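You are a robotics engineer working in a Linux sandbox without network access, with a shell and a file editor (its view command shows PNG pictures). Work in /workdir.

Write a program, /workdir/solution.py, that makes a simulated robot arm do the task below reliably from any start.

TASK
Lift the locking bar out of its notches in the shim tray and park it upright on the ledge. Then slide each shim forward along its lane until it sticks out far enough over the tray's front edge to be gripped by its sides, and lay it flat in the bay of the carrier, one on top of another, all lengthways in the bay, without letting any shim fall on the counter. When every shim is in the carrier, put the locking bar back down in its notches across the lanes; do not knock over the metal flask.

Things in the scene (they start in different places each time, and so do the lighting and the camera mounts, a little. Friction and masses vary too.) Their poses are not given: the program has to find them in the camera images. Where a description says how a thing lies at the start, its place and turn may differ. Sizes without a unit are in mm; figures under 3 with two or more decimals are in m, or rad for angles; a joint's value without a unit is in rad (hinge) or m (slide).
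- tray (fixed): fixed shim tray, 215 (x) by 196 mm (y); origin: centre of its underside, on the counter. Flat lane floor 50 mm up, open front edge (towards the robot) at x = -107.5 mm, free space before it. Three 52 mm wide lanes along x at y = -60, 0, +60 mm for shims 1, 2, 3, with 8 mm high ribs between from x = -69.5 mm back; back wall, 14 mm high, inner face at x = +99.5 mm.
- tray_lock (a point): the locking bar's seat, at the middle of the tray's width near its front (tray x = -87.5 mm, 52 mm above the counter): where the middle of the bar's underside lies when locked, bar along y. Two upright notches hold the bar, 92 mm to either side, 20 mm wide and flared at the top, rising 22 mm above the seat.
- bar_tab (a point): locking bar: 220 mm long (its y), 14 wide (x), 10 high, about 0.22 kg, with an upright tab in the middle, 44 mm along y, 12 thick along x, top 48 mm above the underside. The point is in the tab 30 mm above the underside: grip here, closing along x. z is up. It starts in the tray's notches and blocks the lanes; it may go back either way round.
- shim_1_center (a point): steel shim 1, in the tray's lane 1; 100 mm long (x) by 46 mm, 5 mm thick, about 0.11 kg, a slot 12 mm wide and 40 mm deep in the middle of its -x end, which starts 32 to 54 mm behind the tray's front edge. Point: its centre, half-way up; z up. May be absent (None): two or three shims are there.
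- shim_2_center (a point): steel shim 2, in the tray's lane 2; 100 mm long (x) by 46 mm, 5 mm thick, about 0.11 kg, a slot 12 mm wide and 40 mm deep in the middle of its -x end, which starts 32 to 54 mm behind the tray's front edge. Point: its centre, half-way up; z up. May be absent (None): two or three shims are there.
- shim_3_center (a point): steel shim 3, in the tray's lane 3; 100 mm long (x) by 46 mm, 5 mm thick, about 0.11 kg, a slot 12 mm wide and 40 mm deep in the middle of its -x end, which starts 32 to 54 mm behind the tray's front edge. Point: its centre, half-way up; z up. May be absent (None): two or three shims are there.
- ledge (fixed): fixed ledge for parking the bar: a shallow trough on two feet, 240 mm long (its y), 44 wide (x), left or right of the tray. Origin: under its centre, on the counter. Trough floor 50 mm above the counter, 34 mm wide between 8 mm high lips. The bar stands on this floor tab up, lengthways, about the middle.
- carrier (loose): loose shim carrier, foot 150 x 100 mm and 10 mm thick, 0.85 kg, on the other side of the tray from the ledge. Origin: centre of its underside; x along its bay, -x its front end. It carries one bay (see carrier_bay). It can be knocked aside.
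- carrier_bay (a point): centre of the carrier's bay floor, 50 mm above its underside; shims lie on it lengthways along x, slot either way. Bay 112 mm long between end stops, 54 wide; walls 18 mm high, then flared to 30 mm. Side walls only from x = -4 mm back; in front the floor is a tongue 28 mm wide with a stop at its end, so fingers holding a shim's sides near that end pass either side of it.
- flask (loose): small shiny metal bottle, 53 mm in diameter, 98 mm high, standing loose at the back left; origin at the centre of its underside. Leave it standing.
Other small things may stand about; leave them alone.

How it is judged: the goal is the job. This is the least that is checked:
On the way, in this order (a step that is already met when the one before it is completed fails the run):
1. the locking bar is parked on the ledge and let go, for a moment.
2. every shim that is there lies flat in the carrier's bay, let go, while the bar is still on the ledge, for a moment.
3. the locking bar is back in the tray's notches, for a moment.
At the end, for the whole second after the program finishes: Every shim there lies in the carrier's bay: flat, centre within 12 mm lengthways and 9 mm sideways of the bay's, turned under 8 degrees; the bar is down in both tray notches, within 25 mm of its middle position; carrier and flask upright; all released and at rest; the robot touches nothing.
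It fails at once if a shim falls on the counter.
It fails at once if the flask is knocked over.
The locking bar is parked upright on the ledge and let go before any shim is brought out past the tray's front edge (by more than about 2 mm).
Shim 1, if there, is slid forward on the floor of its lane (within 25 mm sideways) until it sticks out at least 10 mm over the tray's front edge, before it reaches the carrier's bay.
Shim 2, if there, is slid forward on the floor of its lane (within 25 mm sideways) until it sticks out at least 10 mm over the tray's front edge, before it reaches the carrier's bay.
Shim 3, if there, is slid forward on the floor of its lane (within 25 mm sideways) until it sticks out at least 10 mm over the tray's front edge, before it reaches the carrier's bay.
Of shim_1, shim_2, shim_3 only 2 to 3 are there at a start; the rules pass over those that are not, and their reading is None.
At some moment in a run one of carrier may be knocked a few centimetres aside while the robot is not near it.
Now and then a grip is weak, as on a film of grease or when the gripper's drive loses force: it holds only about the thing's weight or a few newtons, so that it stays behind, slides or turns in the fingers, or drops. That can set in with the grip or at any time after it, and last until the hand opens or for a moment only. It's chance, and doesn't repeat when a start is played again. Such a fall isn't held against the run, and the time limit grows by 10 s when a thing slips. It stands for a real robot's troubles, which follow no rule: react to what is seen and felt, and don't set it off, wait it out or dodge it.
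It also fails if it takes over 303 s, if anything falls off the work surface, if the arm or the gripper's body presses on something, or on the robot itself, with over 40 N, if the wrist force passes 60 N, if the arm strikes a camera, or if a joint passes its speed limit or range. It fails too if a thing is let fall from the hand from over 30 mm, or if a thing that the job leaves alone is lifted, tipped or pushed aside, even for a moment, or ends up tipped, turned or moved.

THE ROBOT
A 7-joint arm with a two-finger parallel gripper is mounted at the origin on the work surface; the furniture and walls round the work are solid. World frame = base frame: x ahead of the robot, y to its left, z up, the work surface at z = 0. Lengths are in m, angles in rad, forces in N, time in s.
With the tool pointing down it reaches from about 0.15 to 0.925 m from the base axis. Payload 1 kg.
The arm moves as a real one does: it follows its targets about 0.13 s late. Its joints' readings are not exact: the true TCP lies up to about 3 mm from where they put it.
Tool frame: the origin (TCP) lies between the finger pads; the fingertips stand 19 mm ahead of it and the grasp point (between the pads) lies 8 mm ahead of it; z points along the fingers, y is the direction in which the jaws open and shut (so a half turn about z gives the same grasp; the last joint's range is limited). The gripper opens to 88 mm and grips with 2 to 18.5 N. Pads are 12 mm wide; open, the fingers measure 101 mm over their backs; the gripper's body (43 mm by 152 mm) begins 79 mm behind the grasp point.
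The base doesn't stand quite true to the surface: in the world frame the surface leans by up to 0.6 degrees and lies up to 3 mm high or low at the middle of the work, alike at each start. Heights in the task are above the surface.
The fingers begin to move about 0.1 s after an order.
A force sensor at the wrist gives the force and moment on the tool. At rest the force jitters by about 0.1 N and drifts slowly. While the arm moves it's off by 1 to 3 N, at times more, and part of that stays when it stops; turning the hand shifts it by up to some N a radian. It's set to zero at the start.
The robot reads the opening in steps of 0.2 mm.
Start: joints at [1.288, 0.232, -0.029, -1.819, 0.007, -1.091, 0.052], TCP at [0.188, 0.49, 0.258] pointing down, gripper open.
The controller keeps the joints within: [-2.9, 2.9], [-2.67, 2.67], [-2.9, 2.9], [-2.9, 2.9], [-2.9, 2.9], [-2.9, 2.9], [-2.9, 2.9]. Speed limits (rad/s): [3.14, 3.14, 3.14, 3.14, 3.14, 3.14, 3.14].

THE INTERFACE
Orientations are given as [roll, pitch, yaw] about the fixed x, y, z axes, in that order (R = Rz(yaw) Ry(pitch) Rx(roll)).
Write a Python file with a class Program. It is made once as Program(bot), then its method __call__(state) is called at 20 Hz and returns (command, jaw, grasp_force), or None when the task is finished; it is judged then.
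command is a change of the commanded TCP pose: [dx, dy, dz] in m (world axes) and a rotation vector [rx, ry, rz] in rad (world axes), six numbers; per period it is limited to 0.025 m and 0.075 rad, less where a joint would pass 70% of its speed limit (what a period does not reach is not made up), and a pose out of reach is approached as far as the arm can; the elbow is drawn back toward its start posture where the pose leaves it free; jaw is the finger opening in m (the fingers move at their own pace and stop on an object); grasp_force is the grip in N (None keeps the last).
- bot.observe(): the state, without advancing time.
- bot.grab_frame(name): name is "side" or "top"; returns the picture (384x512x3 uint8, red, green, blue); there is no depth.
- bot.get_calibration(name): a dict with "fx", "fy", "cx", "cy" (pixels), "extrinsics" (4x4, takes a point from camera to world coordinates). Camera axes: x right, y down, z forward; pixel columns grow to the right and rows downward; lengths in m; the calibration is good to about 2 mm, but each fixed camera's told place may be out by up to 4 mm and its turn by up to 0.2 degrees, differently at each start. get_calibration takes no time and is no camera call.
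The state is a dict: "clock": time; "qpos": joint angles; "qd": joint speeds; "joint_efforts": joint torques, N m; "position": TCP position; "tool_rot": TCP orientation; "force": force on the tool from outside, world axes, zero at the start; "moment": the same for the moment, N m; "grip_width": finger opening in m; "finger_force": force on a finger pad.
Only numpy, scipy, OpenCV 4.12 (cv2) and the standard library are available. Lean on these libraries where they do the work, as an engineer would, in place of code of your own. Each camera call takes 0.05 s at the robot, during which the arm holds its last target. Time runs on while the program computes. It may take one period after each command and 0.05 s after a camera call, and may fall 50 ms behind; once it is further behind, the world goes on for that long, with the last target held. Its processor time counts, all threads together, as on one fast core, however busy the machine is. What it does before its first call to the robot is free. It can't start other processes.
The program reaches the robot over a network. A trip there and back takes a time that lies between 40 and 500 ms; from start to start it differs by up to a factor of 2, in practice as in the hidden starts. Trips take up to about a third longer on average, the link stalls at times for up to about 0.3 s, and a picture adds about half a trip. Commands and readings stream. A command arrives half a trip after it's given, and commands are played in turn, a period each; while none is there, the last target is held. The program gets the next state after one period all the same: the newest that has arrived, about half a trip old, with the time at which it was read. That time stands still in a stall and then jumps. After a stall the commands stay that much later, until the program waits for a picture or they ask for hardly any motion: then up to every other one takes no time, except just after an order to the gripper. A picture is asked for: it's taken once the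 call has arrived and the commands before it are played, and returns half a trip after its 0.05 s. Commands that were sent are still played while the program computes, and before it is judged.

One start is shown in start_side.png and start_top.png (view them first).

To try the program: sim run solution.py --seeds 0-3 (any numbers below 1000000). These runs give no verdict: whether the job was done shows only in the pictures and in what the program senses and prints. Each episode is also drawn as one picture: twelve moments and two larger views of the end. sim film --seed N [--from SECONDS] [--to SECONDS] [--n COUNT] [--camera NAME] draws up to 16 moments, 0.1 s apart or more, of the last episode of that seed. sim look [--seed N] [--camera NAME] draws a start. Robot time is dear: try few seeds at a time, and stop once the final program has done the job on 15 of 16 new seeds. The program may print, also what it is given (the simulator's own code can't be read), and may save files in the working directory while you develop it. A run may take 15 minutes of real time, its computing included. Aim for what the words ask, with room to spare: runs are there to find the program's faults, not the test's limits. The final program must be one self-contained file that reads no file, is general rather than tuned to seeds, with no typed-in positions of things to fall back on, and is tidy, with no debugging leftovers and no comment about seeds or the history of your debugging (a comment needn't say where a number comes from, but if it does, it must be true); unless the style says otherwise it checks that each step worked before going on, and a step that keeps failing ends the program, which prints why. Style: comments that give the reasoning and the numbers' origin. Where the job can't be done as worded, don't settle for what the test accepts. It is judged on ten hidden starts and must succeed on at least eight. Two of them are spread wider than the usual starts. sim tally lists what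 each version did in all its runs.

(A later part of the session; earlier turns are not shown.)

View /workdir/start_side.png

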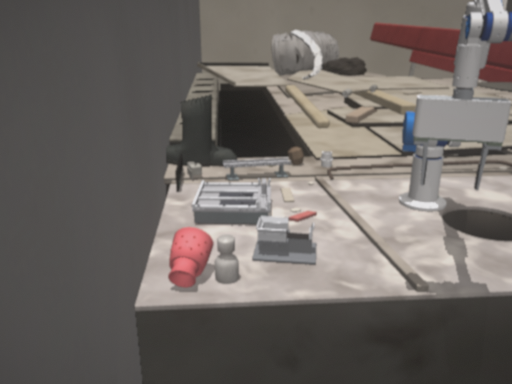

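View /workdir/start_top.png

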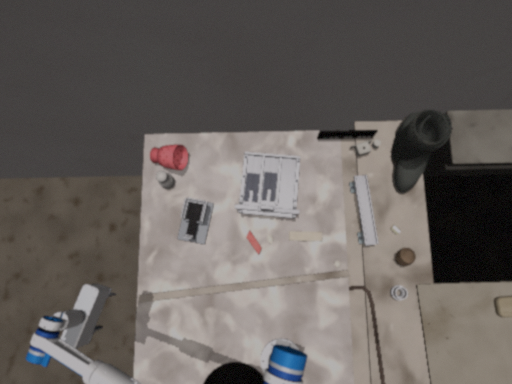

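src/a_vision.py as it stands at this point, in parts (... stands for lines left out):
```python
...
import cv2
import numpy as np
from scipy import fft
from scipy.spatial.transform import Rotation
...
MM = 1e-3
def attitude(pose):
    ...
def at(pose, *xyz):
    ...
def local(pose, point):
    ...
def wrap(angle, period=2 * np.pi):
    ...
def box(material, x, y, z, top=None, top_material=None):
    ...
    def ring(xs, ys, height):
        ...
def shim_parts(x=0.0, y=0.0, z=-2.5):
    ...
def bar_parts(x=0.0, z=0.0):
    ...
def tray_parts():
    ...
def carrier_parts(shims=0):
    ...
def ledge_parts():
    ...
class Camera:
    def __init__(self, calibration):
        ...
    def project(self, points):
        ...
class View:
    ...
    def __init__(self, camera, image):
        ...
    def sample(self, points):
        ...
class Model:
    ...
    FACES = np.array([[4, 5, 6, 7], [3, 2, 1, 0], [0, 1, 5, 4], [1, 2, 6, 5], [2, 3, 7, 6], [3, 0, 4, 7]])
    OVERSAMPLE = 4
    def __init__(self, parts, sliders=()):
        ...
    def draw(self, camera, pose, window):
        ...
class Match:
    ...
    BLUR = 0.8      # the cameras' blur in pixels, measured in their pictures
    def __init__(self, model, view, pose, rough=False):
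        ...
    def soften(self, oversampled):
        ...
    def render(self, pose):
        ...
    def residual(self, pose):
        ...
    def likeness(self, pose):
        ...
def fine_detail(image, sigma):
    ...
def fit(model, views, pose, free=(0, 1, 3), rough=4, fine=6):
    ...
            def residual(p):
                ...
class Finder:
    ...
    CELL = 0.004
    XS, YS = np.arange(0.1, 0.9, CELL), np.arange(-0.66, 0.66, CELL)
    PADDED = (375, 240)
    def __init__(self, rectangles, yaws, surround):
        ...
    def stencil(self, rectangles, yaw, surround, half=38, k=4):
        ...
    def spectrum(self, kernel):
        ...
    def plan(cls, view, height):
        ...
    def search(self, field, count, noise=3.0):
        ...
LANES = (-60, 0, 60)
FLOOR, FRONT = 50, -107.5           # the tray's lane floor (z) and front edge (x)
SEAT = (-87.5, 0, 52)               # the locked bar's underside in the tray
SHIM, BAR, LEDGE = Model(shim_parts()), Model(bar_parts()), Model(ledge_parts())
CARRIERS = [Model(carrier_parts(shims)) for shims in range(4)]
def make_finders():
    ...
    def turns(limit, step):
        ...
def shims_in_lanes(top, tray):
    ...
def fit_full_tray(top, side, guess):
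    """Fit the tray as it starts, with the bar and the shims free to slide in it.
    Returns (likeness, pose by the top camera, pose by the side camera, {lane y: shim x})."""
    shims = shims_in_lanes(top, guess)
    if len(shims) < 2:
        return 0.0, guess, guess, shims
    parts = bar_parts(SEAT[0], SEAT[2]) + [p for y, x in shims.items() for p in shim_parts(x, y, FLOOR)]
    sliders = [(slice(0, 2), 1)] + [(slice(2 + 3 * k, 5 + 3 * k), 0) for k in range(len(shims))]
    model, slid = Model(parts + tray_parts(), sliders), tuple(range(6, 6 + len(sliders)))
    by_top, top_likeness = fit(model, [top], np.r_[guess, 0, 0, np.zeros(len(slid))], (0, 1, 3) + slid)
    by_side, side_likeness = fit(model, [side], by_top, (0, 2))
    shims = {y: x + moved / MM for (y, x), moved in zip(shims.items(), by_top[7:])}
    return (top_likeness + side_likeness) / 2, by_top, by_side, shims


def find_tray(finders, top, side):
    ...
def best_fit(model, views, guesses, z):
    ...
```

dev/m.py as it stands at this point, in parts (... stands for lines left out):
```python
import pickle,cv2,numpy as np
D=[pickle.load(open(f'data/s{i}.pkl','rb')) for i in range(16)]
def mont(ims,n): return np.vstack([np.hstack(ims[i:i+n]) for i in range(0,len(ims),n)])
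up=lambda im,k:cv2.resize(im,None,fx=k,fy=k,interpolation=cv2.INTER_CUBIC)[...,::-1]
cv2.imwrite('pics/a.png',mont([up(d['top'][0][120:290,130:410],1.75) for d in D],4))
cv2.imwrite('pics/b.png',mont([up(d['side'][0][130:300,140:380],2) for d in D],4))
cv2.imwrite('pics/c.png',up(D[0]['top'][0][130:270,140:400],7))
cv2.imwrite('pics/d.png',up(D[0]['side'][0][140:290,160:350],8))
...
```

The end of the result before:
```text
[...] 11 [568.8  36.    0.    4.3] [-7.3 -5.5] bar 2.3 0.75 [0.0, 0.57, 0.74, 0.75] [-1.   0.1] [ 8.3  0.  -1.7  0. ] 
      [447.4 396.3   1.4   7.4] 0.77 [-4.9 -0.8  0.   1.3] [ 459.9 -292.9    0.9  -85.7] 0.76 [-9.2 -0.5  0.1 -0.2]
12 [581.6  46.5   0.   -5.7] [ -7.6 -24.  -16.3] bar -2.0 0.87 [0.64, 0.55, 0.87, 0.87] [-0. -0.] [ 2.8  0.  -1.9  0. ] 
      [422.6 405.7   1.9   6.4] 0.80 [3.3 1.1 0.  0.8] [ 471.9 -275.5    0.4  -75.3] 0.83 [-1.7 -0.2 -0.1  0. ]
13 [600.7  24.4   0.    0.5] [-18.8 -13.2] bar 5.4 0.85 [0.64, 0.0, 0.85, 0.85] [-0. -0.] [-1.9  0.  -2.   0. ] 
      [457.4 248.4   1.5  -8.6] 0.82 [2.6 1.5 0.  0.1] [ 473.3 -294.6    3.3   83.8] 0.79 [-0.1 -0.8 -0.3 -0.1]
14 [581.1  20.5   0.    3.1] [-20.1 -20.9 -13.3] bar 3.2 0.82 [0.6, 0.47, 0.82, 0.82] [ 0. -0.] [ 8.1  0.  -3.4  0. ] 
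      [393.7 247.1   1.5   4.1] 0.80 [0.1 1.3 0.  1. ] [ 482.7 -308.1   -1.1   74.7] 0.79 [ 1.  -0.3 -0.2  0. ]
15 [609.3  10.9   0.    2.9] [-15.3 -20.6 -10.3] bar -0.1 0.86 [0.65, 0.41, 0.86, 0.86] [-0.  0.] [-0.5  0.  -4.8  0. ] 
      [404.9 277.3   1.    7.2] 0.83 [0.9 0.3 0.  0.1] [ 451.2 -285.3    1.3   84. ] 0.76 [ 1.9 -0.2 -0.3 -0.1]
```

```bash
cd /workdir; cat > dev/t6.py <<'E'
import sys,pickle,time; sys.path.insert(0,'src')
from a_vision import *
F=make_finders()
def show(M,v,pose,k=6):
    c=Match(M,v,pose)
    a=np.hstack([c.image,c.render(pose),128+2*(c.image-c.render(pose))]); a=cv2.resize(np.clip(a,0,255).astype(np.uint8),None,fx=k,fy=k,interpolation=cv2.INTER_CUBIC)
    return cv2.copyMakeBorder(a[:,:1900],0,0,0,max(0,1900-a.shape[1]),0)[...,::-1]
d=pickle.load(open(f'data/s11.pkl','rb')); top,side=[View(Camera(d[n+'_cal']),d[n][0]) for n in('top','side')]
l,tr,ts,sh=find_tray(F['tray'],top,side)
M=Model(tray_parts()+bar_parts(-87.5,52)+[p for y,x in sh.items() for p in shim_parts(x,y,50)])
ct,_=fit(CARRIERS[0],[top],[.4474,.3963,0,.13]);cs,_=fit(CARRIERS[0],[side],[.4574,.3963,0,.13],(0,2,3));print(ct,cs)
cv2.imwrite('pics/a.png',np.vstack([show(M,top,tr),show(M,side,ts),show(CARRIERS[0],top,ct),show(CARRIERS[0],side,cs)]))
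E
python3 dev/t6.py
```

View /workdir/pics/a.png

```text
[0.4430289  0.39567675 0.         0.14416357] [ 4.56219677e-01  3.96300000e-01 -2.05289738e-04  1.23022467e-01]
```

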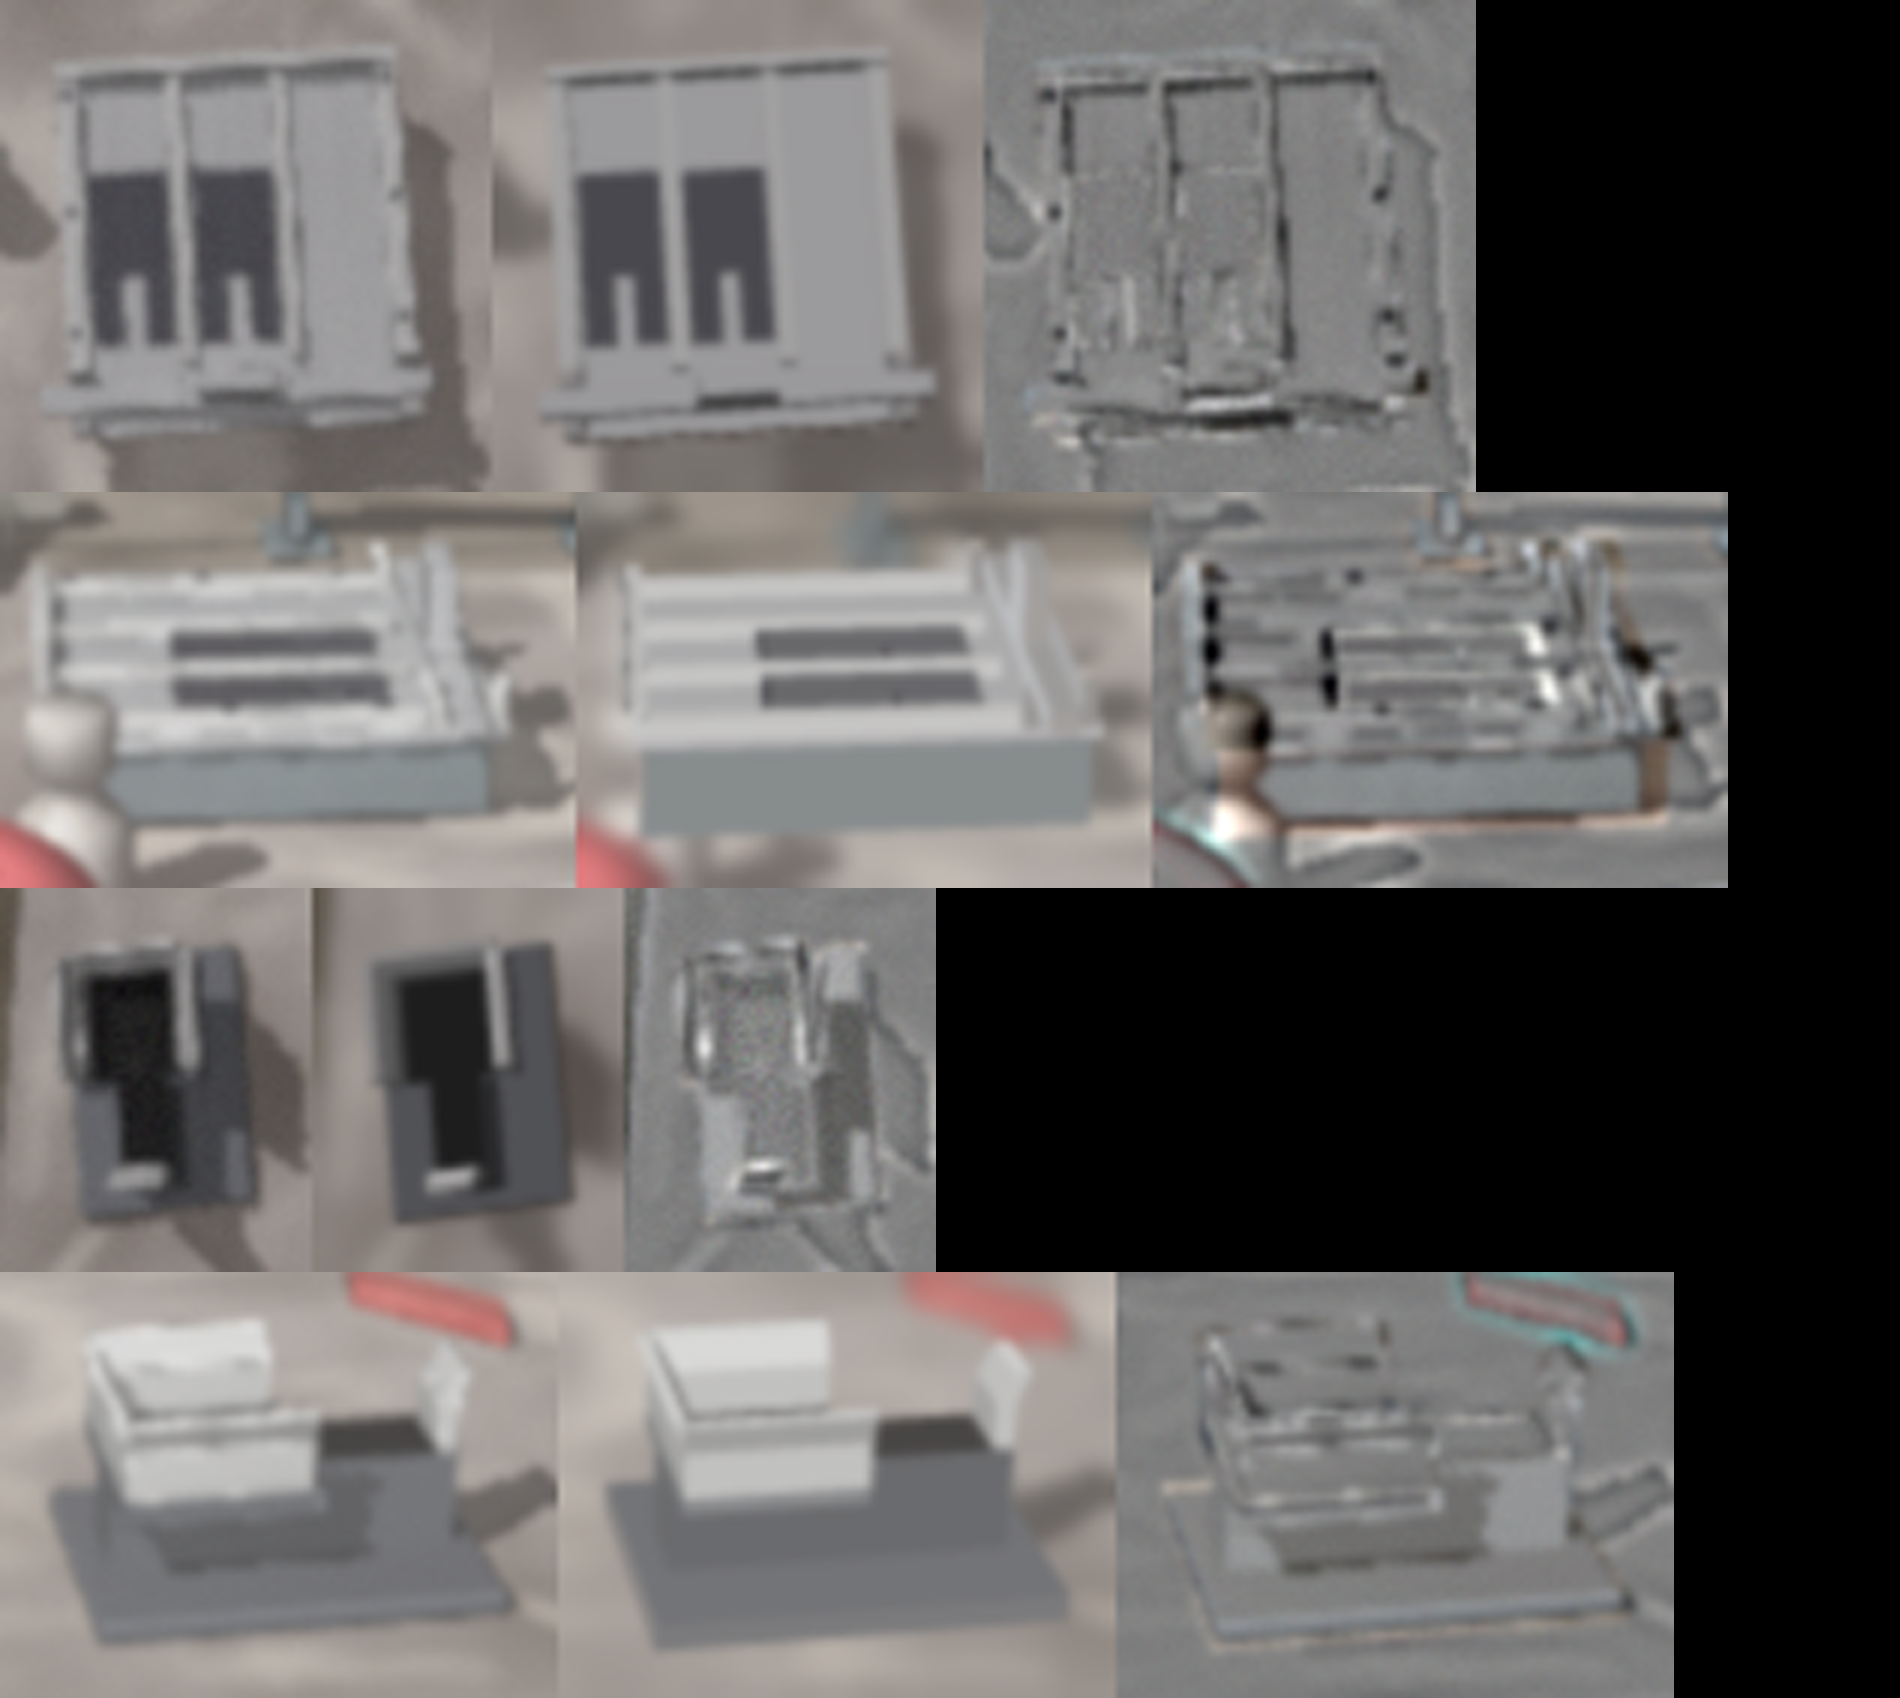

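```bash
cd /workdir; python3 - <<'E'
s=open('src/a_vision.py').read()
s=s.replace('''    by_side, side_likeness = fit(model, [side], by_top, (0, 2))
''','''    # The two cameras' errors can add up to 15 mm, which is more than one fit can cross.
    starts = [np.r_[by_top[0] + dx * MM, by_top[1:]] for dx in (-9, 0, 9)]
    by_side, side_likeness = max((fit(model, [side], start, (0, 2)) for start in starts), key=lambda r: r[1])
''')
open('src/a_vision.py','w').write(s)
E
cat > dev/t7.py <<'E'
import sys,pickle,time; sys.path.insert(0,'src')
from a_vision import *
F=make_finders(); R=[]
for i in range(0,16,2):
    d=pickle.load(open(f'data/s{i}.pkl','rb')); top,side=[View(Camera(d[n+'_cal']),d[n][0]) for n in('top','side')]
    l,tr,ts,sh=find_tray(F['tray'],top,side); r=[]
    for a,b in[(4,4),(6,6),(8,8),(10,10),(4,8),(8,4)]:
        M=Model([box("plinth", (-107.5+a,107.5-a), (-98+b, 98-b), (0, 45))]+tray_parts()[1:]+bar_parts(-87.5,52)+[p for y,x in sh.items() for p in shim_parts(x,y,50)])
        p,lk=fit(M,[side],ts[:4],(0,2)); r.append(lk)
    R.append(r)
print(np.round(R,3),np.mean(R,0))
E
python3 dev/t7.py &
cat > src/b_arm.py <<'E'


# ------------------------------------------------------------------------------------ arm

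PERIOD = 0.05
TIP = 19            # the fingertips stand this far ahead of the TCP, mm
PAD = 6             # half the pads' width, mm
FIRM = 18.5         # the strongest grip, N
UP = np.array([0.0, 0.0, MM])


class Failure(Exception):
    """The job cannot be carried on."""


def pointing_down(yaw, pitch=0.0):
    return Rotation.from_euler("ZYX", [yaw, pitch, np.pi])


class Arm:
    """Motions, as generators that yield one pose change per period. Positions are those of the
    point between the fingertips."""

    def __init__(self, state):
        self.states = [state]
        self.turn = Rotation.from_euler("xyz", state["tool_rot"])
        self.target = self.tip
        self.jaw, self.grip = state["grip_width"], FIRM

    @property
    def state(self):
        return self.states[-1]

    @property
    def tip(self):
        return self.state["position"] + Rotation.from_euler("xyz", self.state["tool_rot"]).apply(TIP * UP)

    @property
    def width(self):
        return self.state["grip_width"] / MM

    def mean(self, key, count=5):
        return np.mean([state[key] for state in self.states[-count:]], 0)

    def step(self, target, turn):
        change = np.r_[target - turn.apply(TIP * UP) - self.target + self.turn.apply(TIP * UP),
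                       (turn * self.turn.inv()).as_rotvec()]
        self.target, self.turn = target, turn
        return change

    def wait(self, seconds):
        """Hold still; counted on the robot's clock, which stands while the link stalls."""
        end = self.state["clock"] + seconds - PERIOD / 2
        while self.state["clock"] < end:
            yield np.zeros(6)

    def settle(self, within=1.0):
        """Wait for the lagging arm to arrive (mm), or to stop short against something."""
        for _ in range(30):
            yield from self.wait(PERIOD)
            if np.linalg.norm(self.tip - self.target) < within * MM and np.abs(self.state["qd"]).max() < 0.03:
                return

    def move(self, target, turn=None, speed=0.25, within=1.0, watch=None):
        """A straight move that starts and ends gently, at a mean `speed` or 0.8 rad/s."""
        start, first = self.target, self.turn
        spin = np.zeros(3) if turn is None else (turn * first.inv()).as_rotvec()
        distance = np.linalg.norm(target - start)
        seconds = max(distance / speed, np.linalg.norm(spin) / 0.8, np.sqrt(distance * 5), 0.15)
        count = int(np.ceil(seconds / PERIOD))
        for i in range(1, count + 1):
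            share = (3 - 2 * i / count) * (i / count) ** 2
            yield self.step(start + share * (target - start), Rotation.from_rotvec(share * spin) * first)
            if watch:
                watch()
        if within:
            yield from self.settle(within)

    def rise(self, z, **options):
        yield from self.move(np.r_[self.target[:2], z], **options)

    def creep(self, target, speed=0.01, force=2.5):
        """Move slowly towards `target` until something pushes back with `force`. Returns where the
        fingertips then were, or None. The arm keeps pressing harder for as long as its target lies
        beyond an obstacle, so the target is never let far ahead, and is taken back on contact."""
        yield from self.wait(0.15)
        way = (target - self.target) / np.linalg.norm(target - self.target)
        zero, patience = self.mean("force", 3), 30
        while patience:
            if (zero - self.state["force"]) @ way > force:
                touched = self.tip
                yield self.step(self.target + way * ((touched - self.target) @ way), self.turn)
                return touched
            left, ahead = (target - self.target) @ way, (self.target - self.tip) @ way
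            stalled = self.state["clock"] == self.states[-2]["clock"]
            if left < 1e-6:
                if ahead < 0.5 * MM:
                    break
                patience -= 1
            advance = 0.0 if stalled or ahead > max(0.5 * speed, 5 * MM) else min(left, speed * PERIOD)
            yield self.step(self.target + way * advance, self.turn)
        return None

    def fingers(self, width, force=FIRM):
        """Open or close to `width` (mm), and wait until the fingers have stopped."""
        self.jaw, self.grip = width * MM, force
        before = self.width
        yield from self.wait(0.25)
        for i in range(40):
            last = self.width
            yield from self.wait(0.1)
            if abs(self.width - last) < 0.3 and (abs(self.width - before) > 0.5 or i > 4):
                return
E
cat > src/c_job.py <<'E'


class Program:
    def __init__(self, bot):
        self.finders = make_finders()
        self.bot, self.arm = bot, None
        self.cameras = {name: Camera(bot.get_calibration(name)) for name in ("top", "side")}
        self.job = self.run()

    def __call__(self, state):
        if self.arm is None:
            self.arm = Arm(state)
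        else:
            self.arm.states.append(state)
        try:
            return next(self.job), self.arm.jaw, self.arm.grip
        except StopIteration:
            return None

    def say(self, *a):
        print("%6.1f" % self.arm.state["clock"], *a)

    def view(self, name):
        return View(self.cameras[name], self.bot.grab_frame(name))

    def run(self):
        arm = self.arm
        top, side = self.view("top"), self.view("side")
        lk, by_top, by_side, shims = find_tray(self.finders["tray"], top, side)
        self.say('tray', lk, F(by_top), F(by_side), shims)
        tray = np.array([(by_top[0] + by_side[0]) / 2, by_top[1], 0, by_top[3]])
        along, across = pointing_down(tray[3]), pointing_down(tray[3] + np.pi / 2)
        arm.jaw = 0
        yield from arm.move(at(tray, 72, 0, 130), along, within=10)
        yield from arm.move(at(tray, 72, 0, FLOOR + 8))
        t = yield from arm.creep(at(tray, 72, 0, FLOOR - 12), 0.008)
        tray[2] = t[2] - FLOOR * MM
        yield from arm.move(at(tray, 80, 0, FLOOR + 4))
        t = yield from arm.creep(at(tray, 110, 0, FLOOR + 4), 0.012, 3)
        tray[:3] = at(tray, local(tray, t)[0] + PAD - 99.5, 0, 0)
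        arm.jaw = 44 * MM
        yield from arm.move(at(tray, 75, 0, FLOOR + 20), within=5)
        yield from arm.move(at(tray, 75, 30, FLOOR + 20), within=3)
        t = yield from arm.creep(at(tray, 75, 30, FLOOR + 3), 0.025)
        yield from arm.fingers(0, 10)
        self.say('rib', t, arm.width)
        tray[:3] = at(tray, 0, local(tray, arm.tip)[1] - 30, 0)
        yield from arm.fingers(40)
        self.say('felt', F(tray), F(tray - by_top[:4]))
        yield from arm.rise(0.13, within=10)
        # cameras
        model = Model(tray_parts() + bar_parts(SEAT[0], SEAT[2]) + [p for y, x in shims.items() for p in shim_parts(x, y, FLOOR)])
        self.cameras["top"].eye += tray[:3] - by_top[:3]
        self.cameras["side"].eye += tray[:3] - by_side[:3]
        plan = Finder.plan(top, 0.053)
        carrier, lc = best_fit(CARRIERS[0], [top, side], self.finders["carrier"].search(plan.mean(2), 2), tray[2])
        ledge, ll = best_fit(LEDGE, [top, side], self.finders["ledge"].search(plan[..., 2] - plan[..., 0], 1, 1.5), tray[2])
        ledge[3] = wrap(ledge[3] - np.pi / 2, np.pi) + np.pi / 2
        self.say('carrier', F(carrier), lc, 'ledge', F(ledge), ll)
        bar = np.r_[at(tray, SEAT[0], by_top[6] / MM, SEAT[2]), tray[3]]
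        parked = np.r_[at(ledge, 0, 0, 50), ledge[3]]
        yield from self.carry_bar(bar, parked)
        for n, (lane, x) in enumerate(shims.items()):
            arm.jaw = 16 * MM
            yield from arm.move(at(tray, x + 66, lane, 125), along, within=5)
            yield from arm.move(at(tray, x + 66, lane, FLOOR + 12))
            t = yield from arm.creep(at(tray, x + 66, lane, FLOOR + 1.8), 0.015)
            self.tag = 'push'
            yield from arm.move(at(tray, FRONT + 59 + PAD, lane, FLOOR + 1.8), speed=0.045)
            self.tag = ''
            yield from arm.move(at(tray, FRONT + 63 + PAD, lane, FLOOR + 10), within=None)
            yield from arm.rise(0.125, within=10)
            arm.jaw = 66 * MM
            yield from arm.move(np.array([0.27, 0, 0.16]), within=5)
            top, side = self.view("top"), self.view("side")
            shim, ls = fit(SHIM, [top], np.r_[at(tray, FRONT + 9, lane, 52.5), tray[3]])
            carrier, lc = best_fit(CARRIERS[n], [top, side], self.finders["carrier"].search(Finder.plan(top, .053).mean(2), 2), tray[2])
            self.say('shim', t, local(tray, shim), np.degrees(shim[3] - tray[3]), ls, 'carrier', F(carrier), lc)
            yield from arm.move(at(shim, -21, 0, 40), pointing_down(shim[3]), within=3)
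            yield from arm.move(at(shim, -21, 0, 10))
            t = yield from arm.creep(at(shim, -21, 0, -6), 0.02)
            self.tag = 'grip'
            yield from arm.wait(.3)
            yield from arm.fingers(0)
            self.say('grip', t, arm.width)
            yield from arm.move(at(shim, -21, 0, 10), speed=0.03)
            yield from arm.wait(.3)
            self.view('side')
            self.tag = 'carry'
            yield from arm.rise(0.12, within=5)
            yield from arm.move(at(carrier, -21, 0, 120), pointing_down(carrier[3]))
            self.tag = 'hover'
            side = self.view('side'); self.view('top')
            c2, l2 = fit(CARRIERS[n], [side], carrier)
            self.say('hover', F(c2 - carrier), l2)
            yield from arm.move(at(carrier, -21, 0, 84))
            t = yield from arm.creep(at(carrier, -21, 0, 58 + 5 * n), 0.025)
            if t is None:
                t = yield from arm.creep(at(carrier, -21, 0, 38 + 5 * n), 0.008, 2)
            self.say('placed', local(carrier, arm.tip))
            yield from arm.fingers(64)
            self.tag = ''
            yield from arm.rise(0.125, within=10)
        yield from self.carry_bar(parked, np.r_[at(tray, *SEAT), tray[3]])
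        yield from arm.move(np.array([0.27, 0, 0.16]), along, within=5)
        self.view("top"), self.view("side")

    def carry_bar(self, bar, goal):
        arm = self.arm
        arm.jaw = 44 * MM
        yield from arm.move(at(bar, 0, 0, 80), pointing_down(bar[3] - np.pi / 2), within=3)
        yield from arm.move(at(bar, 0, 0, 54))
        t = yield from arm.creep(at(bar, 0, 0, 17), 0.04)
        self.tag = 'bgrip'
        yield from arm.wait(.3)
        yield from arm.fingers(0)
        self.say('bar', t, arm.width, local(bar, arm.tip))
        yield from arm.move(at(bar, 0, 0, 27), speed=0.03)
        yield from arm.wait(.3)
        self.tag = 'bcarry'
        yield from arm.rise(0.125, within=5)
        yield from arm.move(at(goal, 0, 0, 75), pointing_down(goal[3] - np.pi / 2))
        self.view('side'); self.view('top')
        t = yield from arm.creep(at(goal, 0, 0, 25), 0.03, 4)
        if t is None:
            t = yield from arm.creep(at(goal, 0, 0, 5), 0.008, 3.5)
        self.say('bar down', local(goal, arm.tip))
        yield from arm.fingers(40)
        self.tag = ''
        yield from arm.rise(0.135, within=10)
E
cat > dev/tail.py <<'E'

import pickle, os, time, traceback
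np.set_printoptions(suppress=True, precision=1, linewidth=200)
F = lambda p: np.round(np.array(p[:4]) * [1e3, 1e3, 1e3, 57.3], 1)
_P = Program
class Program(_P):
    def __init__(s, bot):
        s.log, s.pics, s.tag = [], [], ''
        _P.__init__(s, bot)
    def view(s, name):
        v = _P.view(s, name)
        s.pics.append((s.arm.state['clock'], name, v.image.astype(np.uint8), v.camera.eye.copy(), s.arm.tip, s.arm.state['tool_rot']))
        return v
    def __call__(s, st):
        try: r = _P.__call__(s, st)
        except Exception: print(traceback.format_exc()); r = None
        s.log.append((s.tag, s.arm.target.copy(), s.arm.jaw, st))
        if r is None or st['clock'] > 300:
            f = '/workdir/data/r%d_%d.pkl' % (time.time() * 1000, os.getpid())
            pickle.dump(dict(log=s.log, pics=s.pics, cal={n: s.bot.get_calibration(n) for n in ('top', 'side')}, vars={k: v for k, v in s.__dict__.items() if isinstance(v, (np.ndarray, int, float))}), open(f, 'wb')); print('LOG', f)
            return None
        return r
E
cat > dev/go.sh <<'E'
cd /workdir; cat src/a_vision.py src/b_arm.py src/c_job.py > solution.py; cat solution.py dev/tail.py $2 > dev/run.py
sim run dev/run.py --seeds $1 > dev/last.log 2>&1; cat dev/last.log >> dev/all.log
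python3 - <<'P'
import re,os
t=open('/workdir/dev/last.log').read()
for blk in re.split(r'(?m)^(?=seed \d+:)',t):
    m=re.match(r'seed (\d+):',blk); f=re.search(r'LOG (\S+)',blk)
    if m and f: os.rename(f[1],f'/workdir/data/run{m[1]}.pkl')
P
grep -v LOG dev/last.log
E
wait; time bash dev/go.sh 0-1
```

```text
[[0.804 0.806 0.81  0.812 0.817 0.798]
 [0.803 0.809 0.816 0.819 0.817 0.804]
 [0.853 0.872 0.876 0.868 0.876 0.855]
 [0.859 0.861 0.855 0.848 0.855 0.857]
 [0.798 0.818 0.828 0.823 0.813 0.817]
 [0.829 0.843 0.852 0.837 0.842 0.839]
 [0.837 0.839 0.836 0.84  0.84  0.837]
 [0.796 0.81  0.809 0.798 0.788 0.818]] [0.82243913 0.83220248 0.83523545 0.83061786 0.83095314 0.82803188]
seed 0: ran (98.16 s, 2.52 s of it while the program computed)
  peaks (forces smoothed over 0.04 s; joint_speed as a share of its limit): {'wrist_N': 9.33, 'joint_speed': 0.47}
  printed:
       0.0 tray 0.8374281525611877 [603.1 -22.9   0.   -8.4] [601.  -22.9  -9.6  -8.4] {0: np.float64(-7.344665634435125), 60: np.float64(-7.020347804041391)}
      14.5 rib None 7.688000000000001
      15.2 felt [601.  -25.5  -3.9  -8.4] [-2.  -2.6 -3.9  0. ]
      16.1 carrier [502.7 197.7  -3.8   7.2] 0.7795049846172333 ledge [ 488.  -276.7   -1.4   85.4] 0.5541882216930389
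      24.0 bar None 11.904000000000002 [-0.   0.4 17. ]
      34.0 bar down [ 0.1 -0.5 12.6]
      44.2 shim None [-98.5  -3.9  52.5] 3.727251667498967 0.8147698640823364 carrier [502.7 197.8  -3.8   7.4] 0.7805560529232025
      48.7 grip None 45.632
      52.6 hover [ 6.6 -0.9  0.  -7.8] 0.3171791136264801
      54.4 placed [-19.9   0.5  76.1]
      64.5 shim None [-98.6  59.7  52.5] 2.4117522978359047 0.7585132122039795 carrier [518.2 148.7  -3.7   4.6] 0.6847776472568512
      69.3 grip None 45.632
      72.3 hover [ 0.5 -2.   0.   0.1] 0.4779808521270752
      76.2 placed [-20.8   0.5  52.6]
      83.7 bar None 11.904000000000002 [ 0.6  0.1 16.7]
      92.1 bar down [ 0.6  0.4 20.9]
seed 1: ran (100.37 s, 2.54 s of it while the program computed)
  peaks (forces smoothed over 0.04 s; joint_speed as a share of its limit): {'wrist_N': 11.16, 'joint_speed': 0.51}
  printed:
       0.0 tray 0.7934359312057495 [590.6  48.5   0.    7.4] [595.8  48.5  -0.7   7.4] {-60: np.float64(-12.785070288967725), 60: np.float64(-21.604538006395263)}
      13.7 rib None 7.688000000000001
      14.4 felt [595.   42.8  -3.3   7.4] [ 4.4 -5.7 -3.3  0. ]
      15.3 carrier [524.4 227.8  -2.5  19.3] 0.7913937270641327 ledge [ 467.6 -302.6   -2.7   97.6] 0.78587207198143
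      23.4 bar None 11.904000000000002 [ 0.2  0.3 17.1]
      32.5 bar down [ 0.1 -0.4 14.2]
      42.7 shim None [-97.1 -60.5  52.5] -0.80064851723045 0.735129714012146 carrier [496.3 191.3  -2.7  18. ] 0.7720263600349426
      47.5 grip None 45.632
      51.5 hover [ 0.1  0.1  0.  -0.5] 0.7649033665657043
      55.9 placed [-20.7   0.3  47.6]
      65.6 shim None [-97.5  61.6  52.5] -1.7341682762569859 0.736695408821106 carrier [496.7 191.6  -2.4  18.2] 0.7337009310722351
      70.9 grip None 45.632
      74.0 hover [-0.1 -0.2  0.  -1.1] 0.7337538599967957
      78.2 placed [-20.5   0.3  53.1]
      86.1 bar None 11.904000000000002 [ 0.5 -0.1 17. ]
      94.6 bar down [ 0.8  0.3 23.9]
seed 0 drawn, picture: /workdir/pics/film_19_0.png
seed 1 drawn, picture: /workdir/pics/film_19_1.png
2 run

real	1m57.218s
user	0m0.067s
sys	0m0.017s
```

View /workdir/pics/film_19_0.png

```bash
cd /workdir; cat > dev/pl.py <<'E'
import sys,pickle,cv2,numpy as np
from scipy.spatial.transform import Rotation
# usage: pl.py seed  -> traces and pictures
d=pickle.load(open(f'data/run{sys.argv[1]}.pkl','rb')); L=d['log']
t0,t1=(float(sys.argv[2]),float(sys.argv[3])) if len(sys.argv)>3 else (0,L[-1][3]['clock'])
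L=[l for l in L if t0<=l[3]['clock']<=t1]
t=np.array([l[3]['clock'] for l in L]); g=lambda k:np.array([l[3][k] for l in L])
R=Rotation.from_euler('xyz',g('tool_rot')); Mt=R.inv().apply(g('moment')); Ft=R.inv().apply(g('force'))
rows=[('z',g('position')[:,2]*1e3-19),('width',g('grip_width')*1e3),('ff',g('finger_force')),('Fz',np.clip(g('force')[:,2],-4,4)),('Ftx',Ft[:,0]),('Fty',Ft[:,1]),('Mtx',Mt[:,0]),('Mty',Mt[:,1]),('Mty-.18Fx',Mt[:,1]-.18*Ft[:,0]),('yaw',g('tool_rot')[:,2])]
W,H=1900,130; im=np.full((H*len(rows),W,3),255,np.uint8); X=(t-t0)/(t1-t0)*(W-10)
for i,(n,v) in enumerate(rows):
    lo,hi=v.min(),v.max()+1e-9
    for s in np.arange(np.ceil(t0),t1,5 if t1-t0>40 else 1):
        x=int((s-t0)/(t1-t0)*(W-10)); cv2.line(im,(x,i*H),(x,i*H+H),(225,)*3)
        if i==0: cv2.putText(im,'%d'%s,(x,30),0,.4,(0,0,200))
    cv2.polylines(im,[np.c_[X,i*H+H-5-(v-lo)/(hi-lo)*(H-10)].astype(np.int32)],False,(0,0,0))
    cv2.putText(im,'%s %.3f..%.3f'%(n,lo,hi),(5,i*H+14),0,.5,(200,0,0)); cv2.line(im,(0,i*H),(W,i*H),(0,150,0))
cv2.imwrite('pics/tr.png',im)
ims=[]
for c,n,I,*_ in d['pics']:
    if t0<=c<=t1:
        a=I[125:305,140:380] if n=='top' else I[110:290,150:390]
        a=cv2.resize(a,None,fx=2,fy=2,interpolation=cv2.INTER_CUBIC)[...,::-1].copy(); cv2.putText(a,'%.1f'%c,(5,20),0,.7,(0,255,255),2); ims.append(a)
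ims=ims[:20]
while len(ims)%4: ims.append(ims[0]*0)
if ims: cv2.imwrite('pics/im.png',np.vstack([np.hstack(ims[i:i+4]) for i in range(0,len(ims),4)]))
E
python3 dev/pl.py 0
```

View /workdir/pics/tr.png

View /workdir/pics/im.png

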